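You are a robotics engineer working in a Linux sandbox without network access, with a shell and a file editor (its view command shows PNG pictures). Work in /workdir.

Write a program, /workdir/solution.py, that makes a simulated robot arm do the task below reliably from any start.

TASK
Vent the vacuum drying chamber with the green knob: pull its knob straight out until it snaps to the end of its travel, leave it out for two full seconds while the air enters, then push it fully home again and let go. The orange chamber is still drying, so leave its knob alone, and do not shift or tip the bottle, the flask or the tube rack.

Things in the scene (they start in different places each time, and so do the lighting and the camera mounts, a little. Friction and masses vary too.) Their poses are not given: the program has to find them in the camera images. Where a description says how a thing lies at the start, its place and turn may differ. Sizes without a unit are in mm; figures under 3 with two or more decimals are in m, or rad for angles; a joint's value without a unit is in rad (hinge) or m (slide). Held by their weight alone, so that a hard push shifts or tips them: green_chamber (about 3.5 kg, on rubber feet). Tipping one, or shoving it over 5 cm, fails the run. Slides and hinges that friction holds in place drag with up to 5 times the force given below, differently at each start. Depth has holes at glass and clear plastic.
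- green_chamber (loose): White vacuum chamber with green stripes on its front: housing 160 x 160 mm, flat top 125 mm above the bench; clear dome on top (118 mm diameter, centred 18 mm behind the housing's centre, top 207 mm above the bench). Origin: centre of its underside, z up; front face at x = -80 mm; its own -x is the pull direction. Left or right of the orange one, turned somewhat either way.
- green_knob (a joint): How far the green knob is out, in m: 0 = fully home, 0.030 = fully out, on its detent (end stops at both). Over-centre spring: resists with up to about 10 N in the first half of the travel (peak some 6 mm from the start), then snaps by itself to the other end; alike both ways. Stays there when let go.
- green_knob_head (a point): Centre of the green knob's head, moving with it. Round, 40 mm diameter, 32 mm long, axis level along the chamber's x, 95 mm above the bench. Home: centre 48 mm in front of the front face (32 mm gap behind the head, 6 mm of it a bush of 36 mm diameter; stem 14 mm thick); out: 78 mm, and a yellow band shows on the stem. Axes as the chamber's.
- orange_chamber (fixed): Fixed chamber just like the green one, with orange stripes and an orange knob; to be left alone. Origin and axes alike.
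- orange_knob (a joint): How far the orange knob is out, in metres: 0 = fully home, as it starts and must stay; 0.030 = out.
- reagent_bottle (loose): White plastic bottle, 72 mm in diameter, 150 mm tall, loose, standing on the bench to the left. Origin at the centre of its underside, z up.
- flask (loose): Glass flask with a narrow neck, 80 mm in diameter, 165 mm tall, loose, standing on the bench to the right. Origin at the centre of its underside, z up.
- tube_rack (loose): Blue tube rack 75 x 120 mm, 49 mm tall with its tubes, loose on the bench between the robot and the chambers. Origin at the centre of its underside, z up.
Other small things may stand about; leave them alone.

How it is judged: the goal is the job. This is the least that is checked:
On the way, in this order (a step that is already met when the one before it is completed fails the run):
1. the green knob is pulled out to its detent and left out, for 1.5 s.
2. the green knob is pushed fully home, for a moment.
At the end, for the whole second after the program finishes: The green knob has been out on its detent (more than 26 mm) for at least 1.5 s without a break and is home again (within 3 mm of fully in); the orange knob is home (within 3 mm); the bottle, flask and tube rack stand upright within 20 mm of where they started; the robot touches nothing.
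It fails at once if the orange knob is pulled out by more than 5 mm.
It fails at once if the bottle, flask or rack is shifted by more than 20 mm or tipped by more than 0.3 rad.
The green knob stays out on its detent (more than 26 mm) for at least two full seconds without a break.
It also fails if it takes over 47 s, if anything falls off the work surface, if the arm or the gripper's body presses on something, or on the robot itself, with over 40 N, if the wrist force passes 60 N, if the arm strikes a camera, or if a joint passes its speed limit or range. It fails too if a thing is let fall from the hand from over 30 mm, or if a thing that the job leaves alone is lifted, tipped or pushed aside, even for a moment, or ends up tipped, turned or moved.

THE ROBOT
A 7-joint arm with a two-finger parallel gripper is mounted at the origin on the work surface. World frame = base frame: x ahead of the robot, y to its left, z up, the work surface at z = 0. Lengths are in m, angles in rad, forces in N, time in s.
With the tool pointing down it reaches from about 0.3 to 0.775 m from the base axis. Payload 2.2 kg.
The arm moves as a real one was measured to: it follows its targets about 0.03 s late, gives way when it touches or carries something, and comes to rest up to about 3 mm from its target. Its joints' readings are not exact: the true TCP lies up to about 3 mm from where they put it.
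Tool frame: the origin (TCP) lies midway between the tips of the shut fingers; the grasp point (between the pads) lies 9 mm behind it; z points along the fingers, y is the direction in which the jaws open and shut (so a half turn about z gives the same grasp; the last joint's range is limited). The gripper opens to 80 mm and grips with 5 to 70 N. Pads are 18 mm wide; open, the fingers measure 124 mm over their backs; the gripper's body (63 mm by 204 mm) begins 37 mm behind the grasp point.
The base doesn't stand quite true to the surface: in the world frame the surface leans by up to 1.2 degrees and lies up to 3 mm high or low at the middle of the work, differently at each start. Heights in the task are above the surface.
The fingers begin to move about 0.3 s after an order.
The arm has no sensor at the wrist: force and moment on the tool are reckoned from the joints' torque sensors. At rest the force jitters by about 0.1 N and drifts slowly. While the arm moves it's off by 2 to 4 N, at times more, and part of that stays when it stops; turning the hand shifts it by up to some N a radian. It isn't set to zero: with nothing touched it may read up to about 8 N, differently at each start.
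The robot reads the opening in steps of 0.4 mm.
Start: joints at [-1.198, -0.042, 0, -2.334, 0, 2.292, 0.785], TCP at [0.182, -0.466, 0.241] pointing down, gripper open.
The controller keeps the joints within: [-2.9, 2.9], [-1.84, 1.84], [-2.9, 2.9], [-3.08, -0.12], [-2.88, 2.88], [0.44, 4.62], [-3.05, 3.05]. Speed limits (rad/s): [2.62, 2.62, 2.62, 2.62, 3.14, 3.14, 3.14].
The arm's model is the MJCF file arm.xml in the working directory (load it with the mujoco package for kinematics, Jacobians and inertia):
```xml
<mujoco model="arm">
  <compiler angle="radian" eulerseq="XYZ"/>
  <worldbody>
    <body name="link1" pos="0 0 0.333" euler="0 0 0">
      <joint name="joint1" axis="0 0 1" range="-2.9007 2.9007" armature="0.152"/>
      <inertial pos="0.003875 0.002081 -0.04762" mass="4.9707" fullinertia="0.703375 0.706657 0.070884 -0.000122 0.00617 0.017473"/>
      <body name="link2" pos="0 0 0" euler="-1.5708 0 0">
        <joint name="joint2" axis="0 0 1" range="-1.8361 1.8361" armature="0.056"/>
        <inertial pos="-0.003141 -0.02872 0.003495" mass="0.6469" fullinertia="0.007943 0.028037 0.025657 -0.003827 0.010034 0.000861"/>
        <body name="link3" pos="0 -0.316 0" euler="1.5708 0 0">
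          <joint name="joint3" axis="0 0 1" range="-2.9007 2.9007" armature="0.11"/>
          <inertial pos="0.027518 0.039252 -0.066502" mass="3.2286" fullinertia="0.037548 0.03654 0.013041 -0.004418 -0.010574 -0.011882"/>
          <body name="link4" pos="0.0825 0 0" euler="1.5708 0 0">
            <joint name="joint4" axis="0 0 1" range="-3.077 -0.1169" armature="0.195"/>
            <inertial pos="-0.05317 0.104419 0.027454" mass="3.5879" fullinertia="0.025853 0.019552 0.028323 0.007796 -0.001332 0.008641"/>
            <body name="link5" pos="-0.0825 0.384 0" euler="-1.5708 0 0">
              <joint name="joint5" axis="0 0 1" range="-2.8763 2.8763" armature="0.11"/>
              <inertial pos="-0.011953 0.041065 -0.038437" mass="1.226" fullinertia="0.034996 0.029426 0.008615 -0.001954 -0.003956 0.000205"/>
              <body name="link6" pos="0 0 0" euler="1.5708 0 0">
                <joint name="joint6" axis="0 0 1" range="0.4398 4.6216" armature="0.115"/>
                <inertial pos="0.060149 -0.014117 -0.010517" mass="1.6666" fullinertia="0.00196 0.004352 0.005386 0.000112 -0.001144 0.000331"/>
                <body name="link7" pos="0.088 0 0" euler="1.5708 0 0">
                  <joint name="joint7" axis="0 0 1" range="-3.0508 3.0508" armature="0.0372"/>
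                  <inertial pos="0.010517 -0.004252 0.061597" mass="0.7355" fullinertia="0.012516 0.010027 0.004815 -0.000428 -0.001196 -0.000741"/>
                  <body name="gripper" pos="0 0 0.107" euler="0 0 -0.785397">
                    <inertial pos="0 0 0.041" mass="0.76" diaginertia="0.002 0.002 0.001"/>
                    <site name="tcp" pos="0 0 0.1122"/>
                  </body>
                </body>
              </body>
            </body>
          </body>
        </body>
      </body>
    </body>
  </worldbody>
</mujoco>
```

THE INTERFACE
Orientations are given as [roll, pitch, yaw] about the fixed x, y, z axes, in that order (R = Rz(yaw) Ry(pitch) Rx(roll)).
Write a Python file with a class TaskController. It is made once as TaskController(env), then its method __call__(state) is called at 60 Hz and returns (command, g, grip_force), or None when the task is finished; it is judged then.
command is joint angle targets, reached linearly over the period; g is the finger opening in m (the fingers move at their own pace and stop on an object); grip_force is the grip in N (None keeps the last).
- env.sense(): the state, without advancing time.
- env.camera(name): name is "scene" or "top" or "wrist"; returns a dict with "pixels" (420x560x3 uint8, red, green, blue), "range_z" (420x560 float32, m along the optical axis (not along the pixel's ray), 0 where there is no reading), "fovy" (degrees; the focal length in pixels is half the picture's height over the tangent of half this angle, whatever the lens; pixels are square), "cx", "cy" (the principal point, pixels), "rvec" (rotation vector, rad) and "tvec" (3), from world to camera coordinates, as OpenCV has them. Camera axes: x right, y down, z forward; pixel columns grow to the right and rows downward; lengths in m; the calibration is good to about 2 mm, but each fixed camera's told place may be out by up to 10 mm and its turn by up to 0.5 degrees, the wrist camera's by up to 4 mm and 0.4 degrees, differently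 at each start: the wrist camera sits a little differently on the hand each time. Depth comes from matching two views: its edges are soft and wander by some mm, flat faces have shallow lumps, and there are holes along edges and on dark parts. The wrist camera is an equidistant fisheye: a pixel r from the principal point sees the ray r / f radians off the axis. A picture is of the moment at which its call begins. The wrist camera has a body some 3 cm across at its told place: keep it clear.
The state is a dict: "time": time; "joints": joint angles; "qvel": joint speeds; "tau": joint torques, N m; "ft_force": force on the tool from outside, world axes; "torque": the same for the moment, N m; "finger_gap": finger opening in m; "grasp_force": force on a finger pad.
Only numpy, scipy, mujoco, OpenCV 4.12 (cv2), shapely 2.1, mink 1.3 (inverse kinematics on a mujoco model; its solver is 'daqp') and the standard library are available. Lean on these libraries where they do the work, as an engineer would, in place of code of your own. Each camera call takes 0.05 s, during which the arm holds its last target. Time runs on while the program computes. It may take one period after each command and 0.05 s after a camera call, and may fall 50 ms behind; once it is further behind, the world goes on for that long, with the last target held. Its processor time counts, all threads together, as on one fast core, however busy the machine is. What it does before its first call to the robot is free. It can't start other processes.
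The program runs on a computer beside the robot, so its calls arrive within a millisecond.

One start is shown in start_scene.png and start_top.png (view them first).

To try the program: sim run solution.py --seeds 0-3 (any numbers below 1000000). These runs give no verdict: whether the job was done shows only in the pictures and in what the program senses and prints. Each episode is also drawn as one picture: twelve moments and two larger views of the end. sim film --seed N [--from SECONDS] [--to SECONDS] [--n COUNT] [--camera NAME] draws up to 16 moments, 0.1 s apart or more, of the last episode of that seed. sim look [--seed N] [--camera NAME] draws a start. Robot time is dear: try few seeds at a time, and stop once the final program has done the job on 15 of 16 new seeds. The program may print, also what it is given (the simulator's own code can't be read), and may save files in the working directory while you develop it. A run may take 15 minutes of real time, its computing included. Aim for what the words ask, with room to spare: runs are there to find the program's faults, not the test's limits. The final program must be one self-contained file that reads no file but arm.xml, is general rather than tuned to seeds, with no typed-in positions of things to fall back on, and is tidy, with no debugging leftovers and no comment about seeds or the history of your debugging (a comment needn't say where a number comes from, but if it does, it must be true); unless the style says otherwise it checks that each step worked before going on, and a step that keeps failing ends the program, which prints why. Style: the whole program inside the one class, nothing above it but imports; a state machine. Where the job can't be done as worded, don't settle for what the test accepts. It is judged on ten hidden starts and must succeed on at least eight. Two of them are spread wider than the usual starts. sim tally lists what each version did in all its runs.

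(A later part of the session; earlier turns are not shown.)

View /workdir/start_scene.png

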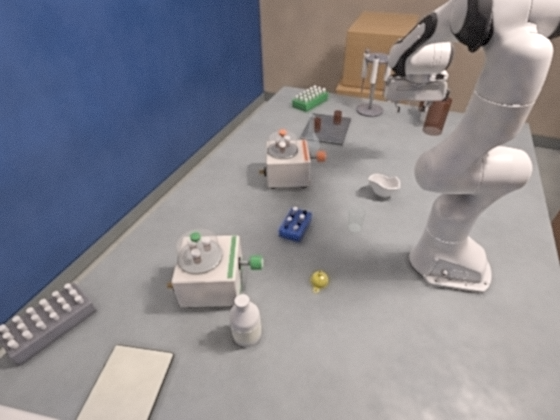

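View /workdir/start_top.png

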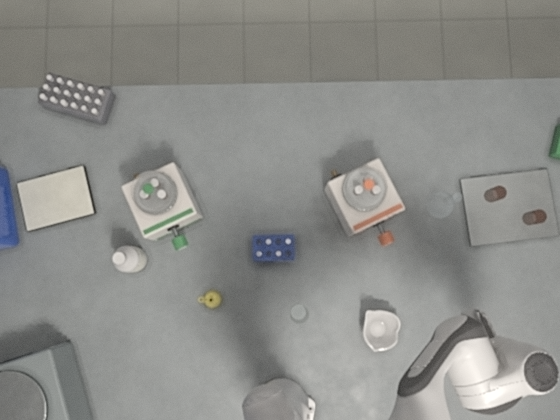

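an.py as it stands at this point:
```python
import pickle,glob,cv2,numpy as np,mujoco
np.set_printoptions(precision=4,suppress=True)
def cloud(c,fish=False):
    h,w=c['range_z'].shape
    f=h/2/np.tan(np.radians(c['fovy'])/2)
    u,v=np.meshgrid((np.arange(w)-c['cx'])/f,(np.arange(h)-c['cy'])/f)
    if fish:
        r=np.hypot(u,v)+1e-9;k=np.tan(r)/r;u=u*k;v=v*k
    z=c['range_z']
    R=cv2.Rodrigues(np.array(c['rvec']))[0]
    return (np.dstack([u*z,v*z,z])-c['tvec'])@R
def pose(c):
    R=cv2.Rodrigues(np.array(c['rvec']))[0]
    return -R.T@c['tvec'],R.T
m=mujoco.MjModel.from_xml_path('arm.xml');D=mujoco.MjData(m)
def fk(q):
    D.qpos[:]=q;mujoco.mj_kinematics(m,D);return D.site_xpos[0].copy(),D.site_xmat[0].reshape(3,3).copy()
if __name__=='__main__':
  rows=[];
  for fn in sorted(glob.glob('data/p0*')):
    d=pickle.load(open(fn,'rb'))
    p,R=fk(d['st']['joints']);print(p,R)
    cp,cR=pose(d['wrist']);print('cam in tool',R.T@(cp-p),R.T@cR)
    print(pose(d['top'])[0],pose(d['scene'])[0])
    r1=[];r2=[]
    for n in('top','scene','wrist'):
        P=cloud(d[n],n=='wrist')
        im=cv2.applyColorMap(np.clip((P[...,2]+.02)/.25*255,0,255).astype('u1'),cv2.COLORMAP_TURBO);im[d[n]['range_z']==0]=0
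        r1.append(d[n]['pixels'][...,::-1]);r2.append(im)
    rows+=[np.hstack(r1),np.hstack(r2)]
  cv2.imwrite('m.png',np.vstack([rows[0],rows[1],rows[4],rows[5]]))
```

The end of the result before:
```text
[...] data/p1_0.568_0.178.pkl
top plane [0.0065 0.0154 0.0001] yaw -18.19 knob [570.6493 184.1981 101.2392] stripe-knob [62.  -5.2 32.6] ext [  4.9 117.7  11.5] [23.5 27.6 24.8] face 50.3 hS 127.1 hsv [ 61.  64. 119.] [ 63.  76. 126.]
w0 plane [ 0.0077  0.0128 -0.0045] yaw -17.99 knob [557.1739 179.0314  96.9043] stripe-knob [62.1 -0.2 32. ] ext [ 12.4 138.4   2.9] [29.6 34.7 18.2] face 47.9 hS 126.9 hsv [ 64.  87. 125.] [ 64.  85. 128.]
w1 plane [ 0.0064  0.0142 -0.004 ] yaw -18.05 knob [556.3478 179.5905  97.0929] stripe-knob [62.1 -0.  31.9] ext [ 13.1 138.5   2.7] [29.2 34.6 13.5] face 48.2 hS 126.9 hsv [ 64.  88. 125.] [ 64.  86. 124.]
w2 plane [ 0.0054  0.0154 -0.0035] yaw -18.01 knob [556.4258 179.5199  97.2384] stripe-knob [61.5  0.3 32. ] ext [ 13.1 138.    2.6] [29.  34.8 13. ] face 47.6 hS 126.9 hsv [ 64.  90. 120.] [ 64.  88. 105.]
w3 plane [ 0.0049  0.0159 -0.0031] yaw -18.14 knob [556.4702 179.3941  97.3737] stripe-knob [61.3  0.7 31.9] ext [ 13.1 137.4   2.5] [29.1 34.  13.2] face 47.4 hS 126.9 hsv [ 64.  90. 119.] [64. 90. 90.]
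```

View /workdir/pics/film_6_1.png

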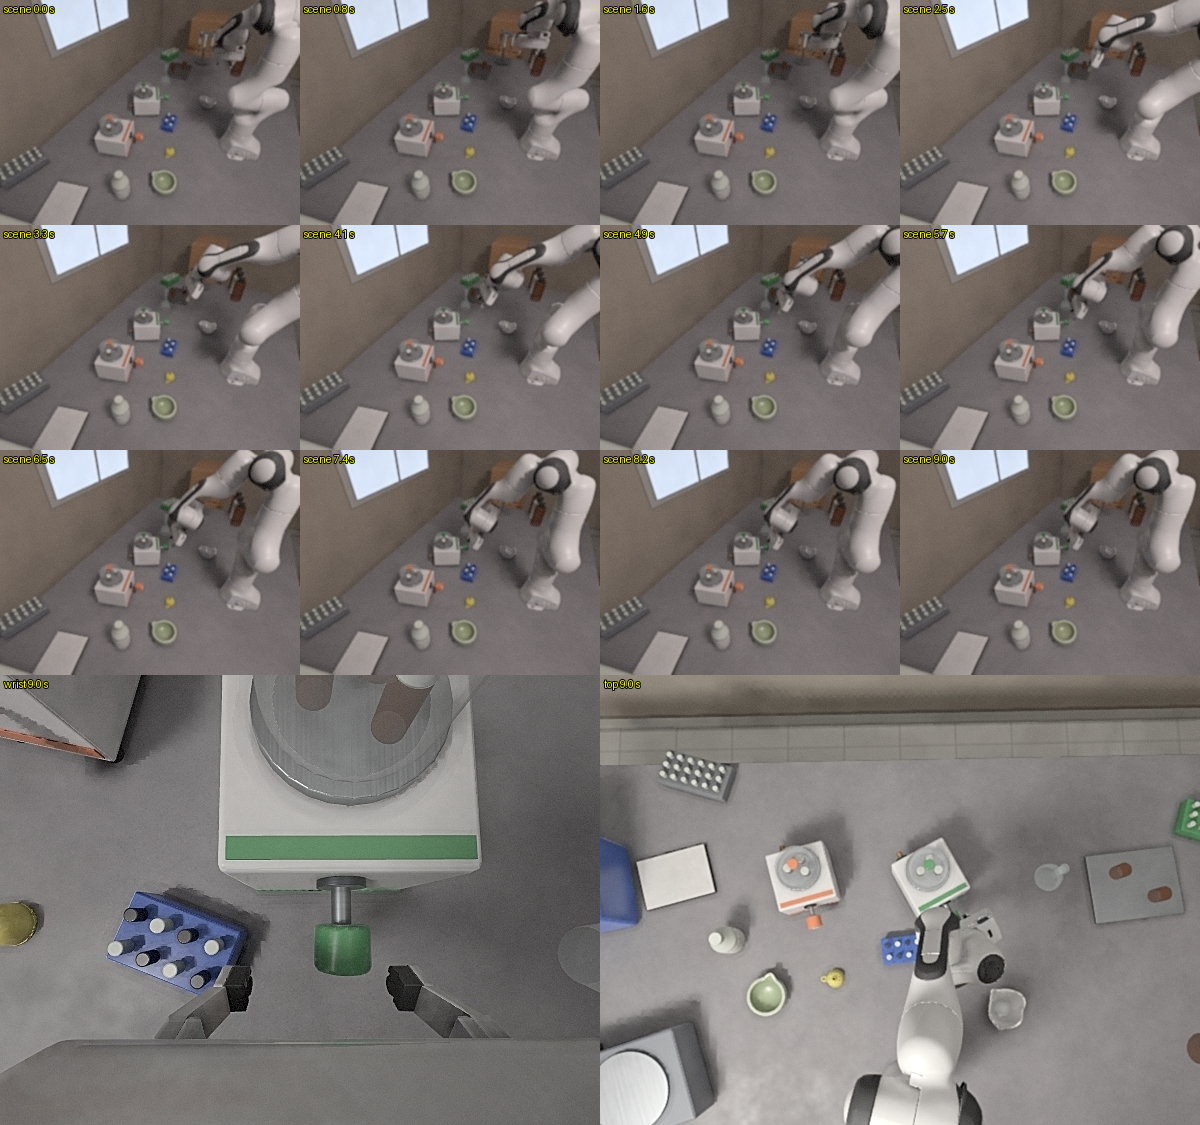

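```bash
cd /workdir; for s in $(seq 13 42); do sim look --seed $s --camera top >/dev/null; done; python - <<'E'
import cv2,numpy as np
T=[]
for i in range(13,43):
    im=cv2.imread(f'pics/look_{i}.png')
    f=im.astype('f4');f/=np.median(f.reshape(-1,3),0)
    g=(f[...,1]-np.maximum(f[...,0],f[...,2]))/(f[...,1]+1e-3)
    o=im.copy();o[g>.11]=(255,0,255)
    T.append(cv2.putText(o[90:330,70:490].copy(),str(i),(5,20),0,.7,(0,255,255),2))
cv2.imwrite('m.png',np.vstack([np.hstack(T[i:i+5]) for i in range(0,30,5)]))
E
```

View /workdir/m.png

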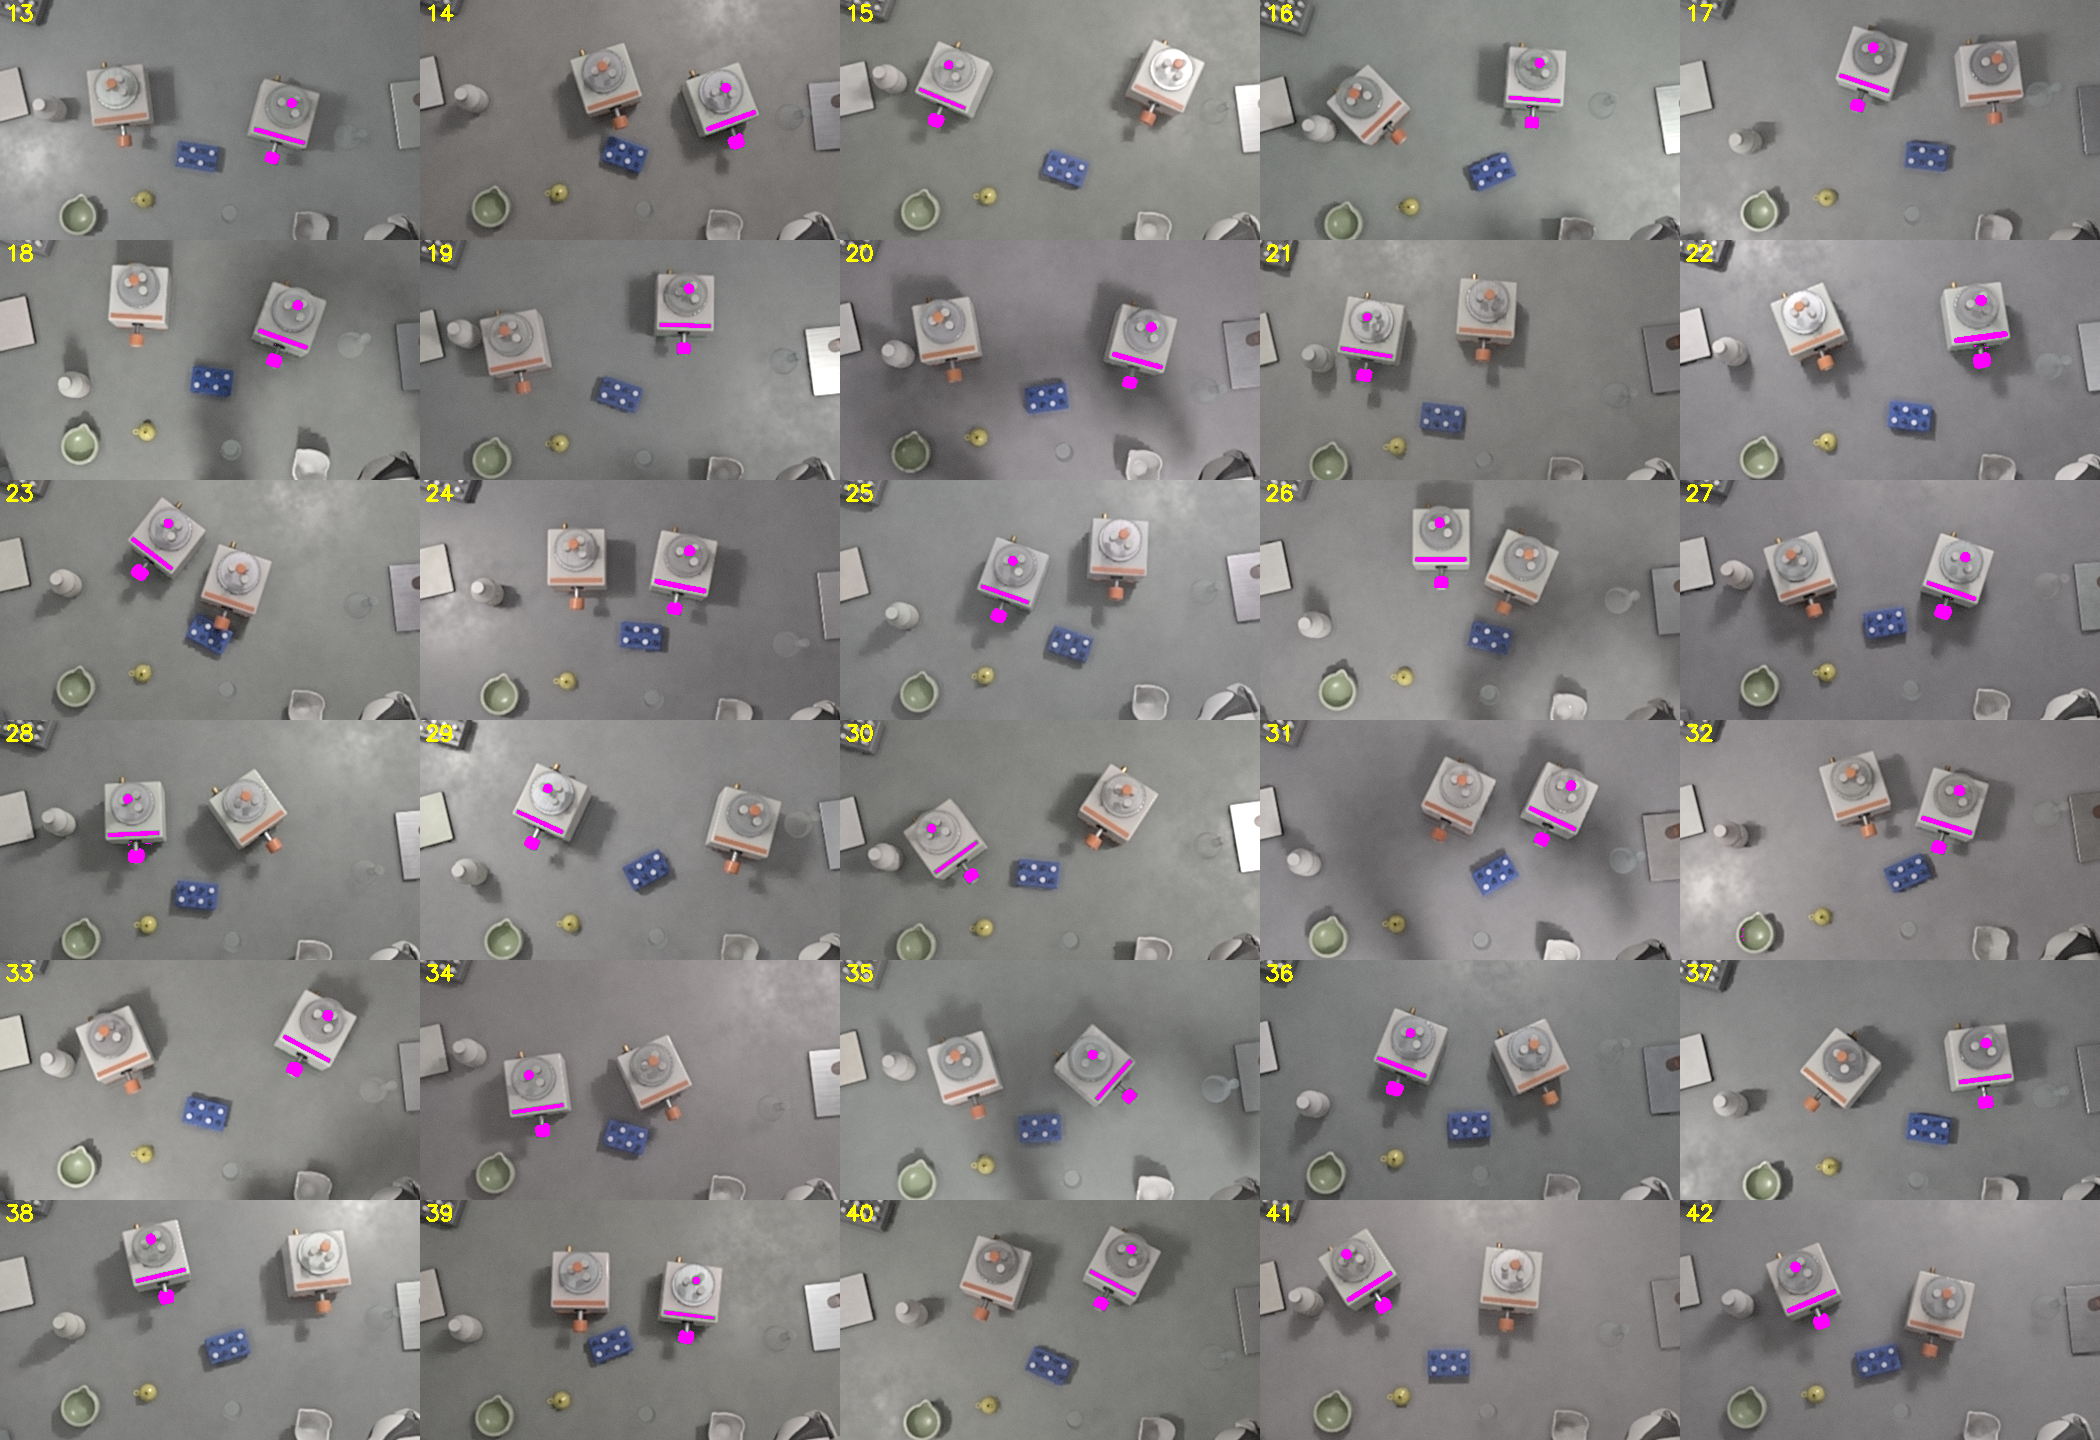

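```bash
cd /workdir; cat > solution.py <<'E'
import itertools

import cv2
import mink
import mujoco
import numpy as np
from scipy.optimize import least_squares
from scipy.spatial.transform import Rotation


class TaskController:
    """Vents the green chamber: pulls its knob out, leaves it out, pushes it home.

    A state machine. Each state is a method that is called once per period and
    returns the next state, or None to stay:

        survey -> rise -> swing -> inspect -> descend -> check
        check -> enter -> centre -> squeeze -> stroke -> release -> back_off -> check
        check -> vent -> enter        (the knob is seen out)
        check -> withdraw -> done     (the knob is seen home again)

    The knob's frame has the chamber's axes: x into the chamber, z up.
    """

    DT = 1 / 60
    TIME_LIMIT = 45.0
    MAX_TRIES = 3

    # The chamber.
    HEAD_RADIUS = 0.020
    HEAD_HEIGHT = 0.095
    TRAVEL = 0.030
    HEAD_TO_STRIPE = 0.062  # head (home) to the middle of the stripe on the lid
    SEEN_OUT = 0.027
    SEEN_HOME = 0.0025
    VENT_TIME = 2.0
    GREENNESS = (0.11, 0.07, 0.16)  # colour thresholds, tried in turn

    # The hand. Boxes are (centre, half size) in the tool frame.
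    PAD_DEPTH = 0.009
    HAND_BOXES = (
        ((0, 0, -0.023), (0.013, 0.060, 0.023)),  # fingers
        ((0, 0, -0.080), (0.032, 0.102, 0.034)),  # body
        ((0, 0, -0.180), (0.055, 0.055, 0.070)),  # wrist
        ((0.083, -0.014, -0.093), (0.020, 0.020, 0.020)),  # camera
    )
    OPEN = 0.070
    SHUT = 0.020
    LIGHT_GRIP = 8.0
    FIRM_GRIP = 50.0

    # The approach. Pitching the hand keeps its camera off the dome; rolling it
    # about the knob's axis lifts one end of its body over a neighbour.
    PITCHES = np.radians([25, 35, 45])
    ROLLS = np.radians([0, -10, 10, -20, 20, -30, 30, -40, 40])
    AMPLE_CLEARANCE = 0.030
    LEAST_CLEARANCE = 0.003
    HOVER = np.array([-0.03, 0, 0.20])  # grasp point in the knob's frame
    STAND_OFF = 0.055

    # Contact.
    STROKE_SPEED = 0.025
    OVERTRAVEL = 0.008
    STOP_FORCE = 6.0
    JAM_FORCE = 22.0
    BUMP_FORCE = 15.0
    YIELD_RATE = 0.0015  # m/s per N

    def __init__(self, env):
        self.env = env
        self.model = mujoco.MjModel.from_xml_path("arm.xml")
        self.config = mink.Configuration(self.model)
        self.tool_task = mink.FrameTask("tcp", "site", position_cost=1.0, orientation_cost=0.4)
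        self.posture_task = mink.PostureTask(
            self.model, cost=0.004 * np.array([1, 1, 1.5, 1, 1.5, 1, 0.5]))
        self.limits = [mink.ConfigurationLimit(self.model, min_distance_from_limits=0.06)]

        self.state = self.survey
        self.entering = True
        self.entered_at = 0.0
        self.tries = 0
        self.pulling = True
        self.command = None
        self.opening, self.grip = self.OPEN, self.LIGHT_GRIP
        self.force = None
        self.give = np.zeros(3)  # how far the hand has yielded to sideways forces

    def __call__(self, sensed):
        self.sensed, self.now = sensed, sensed["time"]
        if self.command is None:
            self.command = np.array(sensed["joints"])
            self.force = np.array(sensed["ft_force"])
        self.force += 0.4 * (sensed["ft_force"] - self.force)
        if self.entering:
            self.entered_at = self.now
        self.elapsed = self.now - self.entered_at

        following = self.state() if self.now < self.TIME_LIMIT else self.fail("out of time")
        self.entering = following is not None
        if self.entering:
            self.state = following
        if self.state == self.done:
            return None
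        return self.command.copy(), self.opening, self.grip

    # ---------------------------------------------------------------- states

    def survey(self):
        """Find the knob with a fixed camera and choose how to hold it."""
        top = self.picture("top")
        found = self.find_knob(top) or self.find_knob(self.picture("scene"))
        if found is None:
            return self.retry(self.survey, "the green knob cannot be found")
        self.head, self.axes, self.extension = found
        self.hold, clearance = self.choose_hold(self.obstacles(top))
        if clearance < self.LEAST_CLEARANCE:
            return self.retry(self.survey, "there is no room for the hand at the knob")
        self.tries = 0
        return self.rise

    def rise(self):
        """Lift the hand above everything on the bench."""
        if self.entering:
            self.posture_task.set_target(self.command)
            point, turn = self.hand_pose(self.command)
            self.start_move(point + [0, 0, 0.08], turn, 0.8)
        return self.swing if self.move() else None

    def swing(self):
        """Swing over to the knob in joint space."""
        if self.entering:
            posture = self.command.copy()
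            posture[0] = np.arctan2(self.head[1], self.head[0])
            self.posture_task.set_target(posture)
            point, turn = self.hover_pose()
            goal = posture
            for _ in range(150):
                goal = self.ik_step(goal, point, turn, 0.1)
            if np.linalg.norm(self.hand_pose(goal)[0] - point) > 0.005:
                return self.fail("the green knob is out of reach")
            self.joint_path = self.command, goal
            self.duration = max(1.2, 1.4 * np.abs(goal - self.command).max())
            self.progress = 0.0
        start, goal = self.joint_path
        self.command = start + self.advance() * (goal - start)
        return self.inspect if self.progress >= self.duration else None

    def inspect(self):
        """Locate the knob with the wrist camera before going down among things."""
        if self.elapsed < 0.25:
            return None
        if not self.look(within=0.06):
            return self.retry(self.inspect, "the wrist camera cannot find the green knob")
        self.tries = 0
        return self.descend

    def descend(self):
        if self.entering:
            self.start_move(*self.grasp_pose(self.STAND_OFF), 1.6)
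        arrived = self.move()
        if self.bumped():
            return self.fail("the hand met something on its way down")
        return self.check if arrived else None

    def check(self):
        """Measure how far the knob is out, and decide what it needs next."""
        if self.elapsed < 0.2:
            return None
        if not self.look(within=0.06):
            return self.retry(self.check, "the wrist camera has lost the green knob")
        print(f"{self.now:.1f} s: the knob is {1000 * self.extension:.1f} mm out")
        if self.pulling and self.extension > self.SEEN_OUT:
            self.pulling, self.tries = False, 0
            return self.vent
        if not self.pulling and self.extension < self.SEEN_HOME:
            return self.withdraw
        return self.retry(self.enter, "the knob does not " + ("come out" if self.pulling else "go home"))

    def vent(self):
        """Leave the knob out; it has just been seen out, so the count starts here."""
        return self.enter if self.elapsed >= self.VENT_TIME else None

    def enter(self):
        """Bring the open fingers to either side of the head."""
        if self.entering:
            self.start_move(*self.grasp_pose(0), 0.9)
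        arrived = self.move(settle=0.15)
        if self.bumped():
            print("the fingers met something on their way to the knob")
            return self.back_off
        return self.centre if arrived else None

    def centre(self):
        """Close lightly, yielding sideways until both pads bear equally on the head."""
        if self.entering:
            self.zero_force = self.force.copy()
            self.opening, self.grip = self.SHUT, self.LIGHT_GRIP
        self.comply(self.turn.as_matrix()[:, 1:2], deadband=1.0)
        self.place(self.point, self.turn)
        if self.holding() and self.sensed["grasp_force"] > 0.5 * self.LIGHT_GRIP:
            return self.squeeze
        if self.elapsed > 2.5:
            print("the fingers did not close on the knob")
            return self.release
        return None

    def squeeze(self):
        self.grip = self.FIRM_GRIP
        self.comply(self.turn.as_matrix()[:, 1:2], deadband=1.0)
        self.place(self.point, self.turn)
        if self.elapsed > 0.5 and self.holding() and self.sensed["grasp_force"] > 0.7 * self.FIRM_GRIP:
            return self.stroke
        if self.elapsed > 1.5:
            print("the grip on the knob is not firm")
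            return self.release
        return None

    def stroke(self):
        """Move the knob along its axis until its end stop is felt."""
        direction = self.axes.apply([-1 if self.pulling else 1, 0, 0])
        length = self.TRAVEL - self.extension if self.pulling else self.extension
        position = self.hand_pose(self.sensed["joints"])[0]
        if self.entering:
            self.stroke_start, self.progress = position, 0.0
        moved = (position - self.stroke_start) @ direction
        resistance = (self.zero_force - self.force) @ direction
        at_stop = moved > length - 0.006 and resistance > self.STOP_FORCE
        if at_stop or self.progress > length + self.OVERTRAVEL:
            return self.release
        if np.linalg.norm(self.force - self.zero_force) > self.JAM_FORCE or not self.holding():
            print("the knob jammed or slipped out of the fingers")
            return self.release
        speed = self.STROKE_SPEED * (0.4 if moved > length - 0.004 else 1)
        step = self.DT * speed * min(1, (self.elapsed + self.DT) / 0.2)
        self.progress += step
        self.comply(self.axes.as_matrix()[:, 1:], deadband=3.0)
        self.place(self.point + step * direction, self.turn)
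        return None

    def release(self):
        self.opening = self.OPEN
        if self.sensed["finger_gap"] > self.OPEN - 0.004:
            return self.back_off
        return self.fail("the fingers do not open") if self.elapsed > 2.5 else None

    def back_off(self):
        """Draw the fingers back to where the camera sees the whole head."""
        if self.entering:
            along = self.turn.apply([0, 0, 1])
            distance = self.STAND_OFF + min(0, (self.point - self.head) @ along)
            self.start_move(self.point - distance * along, self.turn, 0.7)
        return self.check if self.move() else None

    def withdraw(self):
        if self.entering:
            self.start_move(*self.hover_pose(), 1.3)
        if not self.move():
            return None
        print("the green chamber is vented and its knob is home")
        return self.done

    def done(self):
        """The final state: __call__ returns None."""

    def retry(self, state, reason):
        self.tries += 1
        return state if self.tries <= self.MAX_TRIES else self.fail(reason)

    def fail(self, reason):
        print(f"giving up in state '{self.state.__name__}': {reason}")
        return self.done

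    # ------------------------------------------------------------ perception

    def picture(self, name):
        """Take a picture; add each pixel's world point and height above the bench."""
        shot = self.env.camera(name)
        depth = shot["range_z"]
        rows, columns = depth.shape
        focal = rows / 2 / np.tan(np.radians(shot["fovy"]) / 2)
        u, v = np.meshgrid((np.arange(columns) - shot["cx"]) / focal,
                           (np.arange(rows) - shot["cy"]) / focal)
        if name == "wrist":
            angle = np.maximum(np.hypot(u, v), 1e-9)
            stretch = np.tan(angle) / angle
            u, v = u * stretch, v * stretch
        to_camera = Rotation.from_rotvec(shot["rvec"]).as_matrix()
        eye = -np.asarray(shot["tvec"]) @ to_camera
        rays = np.dstack([u, v, np.ones_like(u)]) @ to_camera
        points = eye + rays * depth[..., None]
        usable = (depth > 0) & (np.hypot(points[..., 0], points[..., 1]) < 0.85)

        bench = points[::4, ::4][usable[::4, ::4]]
        design = np.c_[bench[:, :2], np.ones(len(bench))]
        plane = np.zeros(3)
        for band in (0.03, 0.012, 0.006, 0.004):
            near = np.abs(design @ plane - bench[:, 2]) < band
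            plane = np.linalg.lstsq(design[near], bench[near, 2], rcond=None)[0]
        up = np.array([-plane[0], -plane[1], 1])
        return {"colour": shot["pixels"], "points": points, "usable": usable, "holes": depth == 0,
                "height": points @ up - plane[2], "up": up / np.linalg.norm(up),
                "eye": eye, "eye_height": eye @ up - plane[2], "rays": rays}

    def find_knob(self, view):
        """Return (centre of the head, the chamber's axes, how far out), or None."""
        balanced = view["colour"] / (np.median(view["colour"][::4, ::4], axis=(0, 1)) + 1)
        red, green, blue = balanced.transpose(2, 0, 1)
        greenness = (green - np.maximum(red, blue)) / (green + 0.01)
        raised = view["usable"] & (view["height"] > 0.08) & (view["height"] < 0.145)
        for threshold in self.GREENNESS:
            mask = raised & (greenness > threshold)
            _, labels, stats, _ = cv2.connectedComponentsWithStats(mask.astype(np.uint8))
            areas = stats[1:, cv2.CC_STAT_AREA]
            blobs = [view["points"][labels == i + 1] for i in np.argsort(-areas)[:5] if areas[i] >= 25]
            for stripe, head in itertools.permutations(blobs, 2):
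                found = self.fit_knob(stripe, head, view["up"])
                if found is not None:
                    return found
        return None

    def fit_knob(self, stripe, head, up):
        """Fit the lid's stripe and the knob's head to two clouds; None if they are not those."""
        across = np.linalg.eigh(np.cov(stripe.T))[1][:, 2]
        inward = np.cross(across, up)
        inward *= np.sign(inward @ (stripe.mean(0) - head.mean(0))) / np.linalg.norm(inward)
        axes = np.column_stack([inward, np.cross(up, inward), up])
        stripe, head = stripe @ axes, head @ axes
        stripe_low, stripe_high = np.percentile(stripe, [2, 98], axis=0)
        head_low, head_high = np.percentile(head, [2, 98], axis=0)
        stripe_size, head_size = stripe_high - stripe_low, head_high - head_low
        offset = (stripe_low + stripe_high - head_low - head_high) / 2
        extension = offset[0] - self.HEAD_TO_STRIPE
        if not (stripe_size[0] < 0.03 and 0.07 < stripe_size[1] < 0.17
                and 0.015 < head_size[:2].min() and head_size[:2].max() < 0.055
                and -0.012 < extension < self.TRAVEL + 0.012 and abs(offset[1]) < 0.04):
            return None
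        section = head[::1 + len(head) // 600, 1:]
        circle = least_squares(lambda centre: np.hypot(*(section - centre).T) - self.HEAD_RADIUS,
                               np.median(section, axis=0) - [0, 0.8 * self.HEAD_RADIUS],
                               loss="soft_l1", f_scale=0.001)
        centre = axes @ np.r_[(head_low[0] + head_high[0]) / 2, circle.x]
        return centre, Rotation.from_matrix(axes), extension

    def look(self, within):
        """Update the knob's pose from the wrist camera, if it is seen near where it was."""
        found = self.find_knob(self.picture("wrist"))
        if found is None or np.linalg.norm(found[0] - self.head) > within:
            return False
        self.head, self.axes, self.extension = found
        return True

    def obstacles(self, view):
        """Points on the things around the green chamber, in the knob's frame."""
        solid = view["usable"] & (view["height"] > 0.025) & (view["height"] < 0.23)

        # Glass leaves holes in the depth. Each is taken for a column: a flask
        # if it stands on the bench, a dome if it stands on a housing.
        holes = cv2.morphologyEx(view["holes"].astype(np.uint8), cv2.MORPH_OPEN, np.ones((7, 7)))
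        count, labels = cv2.connectedComponents(holes)
        clouds = [view["points"][solid][::3]]
        for label in range(1, count):
            hole = labels == label
            rim = (cv2.dilate(hole.astype(np.uint8), np.ones((7, 7))) > 0) & view["usable"]
            if not rim.any():
                continue
            widest, top = (0.04, 0.165) if np.median(view["height"][rim]) < 0.07 else (0.15, 0.21)
            rays = view["rays"][hole][::3]
            section = view["eye"] + rays * ((widest - view["eye_height"]) / (rays @ view["up"]))[:, None]
            clouds += [section + (level - widest) * view["up"] for level in np.linspace(widest, top, 4)]

        points = self.axes.inv().apply(np.vstack(clouds) - self.head)
        x, y, z = points.T
        housing = (x > 0.03) & (x < 0.23) & (np.abs(y) < 0.095)
        knob = (x > -0.035) & (x <= 0.03) & (np.abs(y) < 0.04) & (z > -0.075)
        return points[~housing & ~knob & (np.hypot(x, y) < 0.3)]

    # -------------------------------------------------------------- planning

    def choose_hold(self, points):
        """Return the hand's turn in the knob's frame that best clears the points, and its clearance."""
        upright = self.hand_turn(self.PITCHES[0], 0)
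        best = None
        for pitch, roll in itertools.product(self.PITCHES, self.ROLLS):
            hold = self.hand_turn(pitch, roll)
            stand_off = hold.apply([0, 0, -self.STAND_OFF])
            out = np.array([-self.TRAVEL - self.OVERTRAVEL, 0, 0])
            poses = [(place, hold) for place in (np.zeros(3), out, stand_off, stand_off + out)]
            poses.append(((stand_off + self.HOVER) / 2, self.blend(upright, hold, 0.5)))
            clearance = min(self.clearance(points, *pose) for pose in poses)
            score = min(clearance, self.AMPLE_CLEARANCE) - 0.015 * (pitch + abs(roll))
            if best is None or score > best[0]:
                best = score, hold, clearance
        return best[1:]

    def clearance(self, points, grasp_point, turn):
        """Least distance from the points to the hand."""
        local = turn.inv().apply(points - grasp_point) - [0, 0, self.PAD_DEPTH]
        return min(np.linalg.norm(np.maximum(np.abs(local - centre) - half, 0), axis=1).min(initial=1.0)
                   for centre, half in self.HAND_BOXES)

    @staticmethod
    def hand_turn(pitch, roll):
        return Rotation.from_euler("XYX", [roll, -pitch, np.pi])

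    @staticmethod
    def blend(start, end, share):
        return start * Rotation.from_rotvec(share * (start.inv() * end).as_rotvec())

    def hover_pose(self):
        return self.head + self.axes.apply(self.HOVER), self.axes * self.hand_turn(self.PITCHES[0], 0)

    def grasp_pose(self, stand_off):
        turn = self.axes * self.hold
        return self.head - turn.apply([0, 0, stand_off]), turn

    # ---------------------------------------------------------------- motion

    def hand_pose(self, joints):
        """The grasp point and the hand's turn at these joint angles."""
        self.config.update(joints)
        tcp = self.config.get_transform_frame_to_world("tcp", "site")
        turn = Rotation.from_matrix(tcp.rotation().as_matrix())
        return tcp.translation() - turn.apply([0, 0, self.PAD_DEPTH]), turn

    def ik_step(self, joints, point, turn, largest):
        """Step the joints towards a pose of the hand, none by more than `largest`."""
        self.config.update(joints)
        self.tool_task.set_target(mink.SE3.from_rotation_and_translation(
            mink.SO3.from_matrix(turn.as_matrix()), point + turn.apply([0, 0, self.PAD_DEPTH])))
        step = mink.solve_ik(self.config, [self.tool_task, self.posture_task], 1.0, "daqp",
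                             damping=3e-4, limits=self.limits)
        return joints + step / max(1, np.abs(step).max() / largest)

    def place(self, point, turn):
        self.point, self.turn = point, turn
        self.command = self.ik_step(self.command, point + self.give, turn, 1.5 * self.DT)

    def start_move(self, point, turn, duration):
        start_point, start_turn = self.hand_pose(self.command)
        self.path = start_point - self.give, start_turn, point, turn
        self.duration, self.progress = duration, 0.0
        self.zero_force = self.force.copy()

    def advance(self):
        """Move one period along a minimum-jerk profile; return the share of the way covered."""
        self.progress += self.DT
        t = min(1, self.progress / self.duration)
        return t ** 3 * (10 - 15 * t + 6 * t * t)

    def move(self, settle=0.0):
        """Follow the straight move under way; True once it is over."""
        start_point, start_turn, point, turn = self.path
        share = self.advance()
        self.place(start_point + share * (point - start_point), self.blend(start_turn, turn, share))
        return self.progress >= self.duration + settle

    def comply(self, directions, deadband):
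        """Yield to the force along the columns of `directions`."""
        force = (self.force - self.zero_force) @ directions
        excess = force - np.clip(force, -deadband, deadband)
        self.give += self.YIELD_RATE * self.DT * directions @ excess

    def bumped(self):
        return np.linalg.norm(self.force - self.zero_force) > self.BUMP_FORCE

    def holding(self):
        return abs(self.sensed["finger_gap"] - 2 * self.HEAD_RADIUS) < 0.004
E
cat > off.py <<'E'
from an import *
import time
from solution import *
class Env:
    def camera(s,n): return s.d[n]
e=Env();c=TaskController(e)
for fn in sorted(glob.glob('data/p1*')):
    d=pickle.load(open(fn,'rb'))
    for n in('scene','top','w0','w2','w3'):
        e.d=dict(d,wrist=d[n]);t=time.process_time();v=c.picture('wrist' if n[0]=='w' else n);f=c.find_knob(v)
        print(n,f and (f[0],f[1].as_euler('xyz',degrees=True),round(f[2]*1e3,1)),round(time.process_time()-t,3))
        if n=='top':
            c.head,c.axes,_=f;t=time.process_time();o=c.obstacles(v);h,cl=c.choose_hold(o);print(len(o),(h*Rotation.from_euler('x',np.pi)).as_euler('XYZ',degrees=True),cl,time.process_time()-t)
# kinematic sweep
rng=np.random.default_rng(0);q0=np.array([-1.198,-.042,0,-2.334,0,2.292,.785]);res=[]
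for i in range(300):
    c=TaskController(e);c.head=np.array([rng.uniform(.39,.68),rng.uniform(-.36,.36),.095]);yaw=rng.uniform(-.95,.95)
    c.axes=Rotation.from_euler('z',yaw);pr=(rng.choice(c.PITCHES),rng.choice(c.ROLLS)) if i%3==0 else (c.PITCHES[0],0);c.hold=c.hand_turn(*pr)
    c.command=q0.copy();c.force=np.zeros(3);c.zero_force=c.force;Q=[q0];err=0;zmin=1;bad=False
    for s in(c.rise,c.swing,c.descend,c.enter):
        c.entering=True;c.state=s
        while 1:
            r=s();c.entering=False;Q.append(c.command)
            if s==c.swing: zmin=min(zmin,fk(c.command)[0][2])
            else: err=max(err,np.linalg.norm(c.hand_pose(c.command)[0]-c.point))
            if r: break
        if r==c.done: bad=True;break
    if bad: print(c.head,yaw);continue
    p0=c.point.copy();qa=c.command
    for k in range(90):
        c.place(p0+c.axes.apply([-k*.00042,0,0]),c.turn);Q.append(c.command);err=max(err,np.linalg.norm(c.hand_pose(c.command)[0]-c.point))
    Q=np.array(Q);mar=np.minimum(Q-m.jnt_range[:,0],m.jnt_range[:,1]-Q).min()
    fk(c.command);w=D.xpos[5]
    res.append([*c.head[:2],yaw,*pr,err*1e3,zmin,abs(np.diff(Q,axis=0)).max()*60,mar,np.hypot(*w[:2]),w[2],abs(qa-c.command).max(),*c.command])
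res=np.array(res);np.set_printoptions(precision=2,linewidth=200)
print('x y yaw pitch roll err zmin vmax margin wr wz dq q');print(res.min(0));print(res.max(0));print(np.median(res,0));print(res[np.argsort(-res[:,5])[:8]]);print(res[np.argsort(res[:,9])[:5]])
E
python off.py
```

```text
scene (array([ 0.4623, -0.1311,  0.0853]), array([ 0.5927,  0.6825, 27.3464]), np.float64(-2.4)) 0.064
top (array([ 0.4494, -0.1188,  0.087 ]), array([ 0.8455,  0.803 , 27.543 ]), np.float64(-0.0)) 0.035
704 [  0. -25.   0.] 0.05998498032489624 0.032701851999999976
w0 (array([ 0.4567, -0.1364,  0.0974]), array([-0.0211,  0.8879, 27.5405]), np.float64(-0.6)) 0.049
w2 (array([ 0.4551, -0.1357,  0.0971]), array([ 0.0995,  1.0124, 27.6931]), np.float64(-0.3)) 0.043
w3 (array([ 0.4553, -0.1356,  0.0969]), array([ 0.1455,  1.0676, 27.6396]), np.float64(-0.8)) 0.044
scene (array([0.524 , 0.256 , 0.1014]), array([ 1.0628,  0.1358, 13.9545]), np.float64(-3.8)) 0.032
top (array([0.5381, 0.2586, 0.104 ]), array([ 0.7374, -0.0271, 12.5649]), np.float64(-1.7)) 0.034
486 [  0. -25.   0.] 0.0950385426756676 0.030458616999999855
w0 (array([0.5266, 0.2602, 0.1047]), array([ 0.8823, -0.4095, 13.2043]), np.float64(-0.3)) 0.042
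w2 (array([0.5266, 0.2599, 0.1041]), array([ 1.1003, -0.3064, 13.343 ]), np.float64(-1.1)) 0.024
w3 (array([0.5269, 0.2598, 0.1039]), array([ 1.144 , -0.2727, 13.3335]), np.float64(-1.4)) 0.029
scene (array([0.5613, 0.1818, 0.084 ]), array([  1.2704,   0.2353, -19.851 ]), np.float64(-6.9)) 0.03
top (array([0.571 , 0.1804, 0.1   ]), array([  0.9339,  -0.113 , -18.1267]), np.float64(-1.3)) 0.032
501 [  0. -25.   0.] 0.10738322626170825 0.028643266
w0 (array([0.5577, 0.1787, 0.0969]), array([  0.8382,  -0.188 , -18.1389]), np.float64(-0.5)) 0.038
w2 (array([0.5564, 0.1795, 0.0972]), array([  0.9331,  -0.0183, -18.0831]), np.float64(-0.5)) 0.041
w3 (array([0.5565, 0.1794, 0.0973]), array([  0.9511,   0.0104, -18.0706]), np.float64(-0.7)) 0.047
x y yaw pitch roll err zmin vmax margin wr wz dq q
[ 0.39 -0.36 -0.95  0.44 -0.7   0.05  0.29  1.04  0.06  0.2   0.15  0.04 -2.21 -1.41 -1.96 -3.02 -2.38  1.26 -2.91]
[ 0.68  0.36  0.94  0.79  0.7  82.04  0.29  1.5   0.74  0.72  0.31  1.61  2.52  1.39  2.01 -0.47  2.72  4.32  2.99]
[ 0.55  0.    0.12  0.44  0.    0.18  0.29  1.34  0.61  0.42  0.27  0.12 -0.03  0.46  0.03 -2.36  0.01  2.99  0.67]
[[ 0.6  -0.03  0.01  0.79 -0.7  82.04  0.29  1.5   0.39  0.43  0.28  0.12 -0.02  0.39  0.05 -2.33 -2.3   2.45  2.66]
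 [ 0.6   0.15  0.35  0.79 -0.7  81.23  0.29  1.5   0.4   0.45  0.28  0.12  0.24  0.42  0.07 -2.27 -2.34  2.48  2.65]
 [ 0.46  0.2   0.49  0.79 -0.7  77.06  0.29  1.5   0.22  0.28  0.23  0.11 -1.19 -1.41  1.94 -2.77 -0.26  3.88  1.7 ]
 [ 0.52 -0.07 -0.37  0.79  0.17 72.68  0.29  1.5   0.26  0.32  0.23  0.11 -2.1  -1.19  1.94 -2.64 -0.52  4.23  2.35]
 [ 0.66  0.34 -0.92  0.44 -0.7  69.54  0.29  1.5   0.35  0.72  0.29  0.04  0.77  1.39 -0.42 -0.47 -0.09  1.26  2.09]
 [ 0.39  0.15  0.41  0.79 -0.52 68.18  0.29  1.5   0.06  0.2   0.23  0.1  -1.14 -1.32  1.99 -2.99 -0.23  4.03  1.8 ]
 [ 0.43 -0.2  -0.09  0.61 -0.7  66.85  0.29  1.5   0.12  0.26  0.23  0.1  -2.13 -1.29  1.94 -2.83 -0.32  4.03  1.43]
 [ 0.61  0.02  0.61  0.79 -0.52 64.97  0.29  1.5   0.15  0.45  0.28  0.14  0.61  0.49 -0.57 -2.26  2.72  2.63 -2.5 ]]
[[ 0.39  0.12  0.51  0.79  0.17 63.15  0.29  1.5   0.06  0.2   0.24  0.11  1.87 -1.12 -1.95 -3.02  0.3   4.02 -0.49]
 [ 0.39  0.15  0.41  0.79 -0.52 68.18  0.29  1.5   0.06  0.2   0.23  0.1  -1.14 -1.32  1.99 -2.99 -0.23  4.03  1.8 ]
 [ 0.42 -0.05 -0.2   0.44  0.    0.41  0.29  1.34  0.08  0.21  0.25  0.11 -0.04  0.16 -0.02 -2.98  0.12  3.58  0.79]
 [ 0.39 -0.01 -0.6   0.44  0.    5.77  0.29  1.5   0.08  0.22  0.27  0.23 -1.57 -0.4   1.73 -2.99 -0.33  3.38  1.95]
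 [ 0.48  0.07 -0.27  0.79  0.52 24.28  0.29  1.5   0.12  0.23  0.15  0.09  0.12  0.6   0.04 -2.8  -0.01  4.32  1.44]]
```

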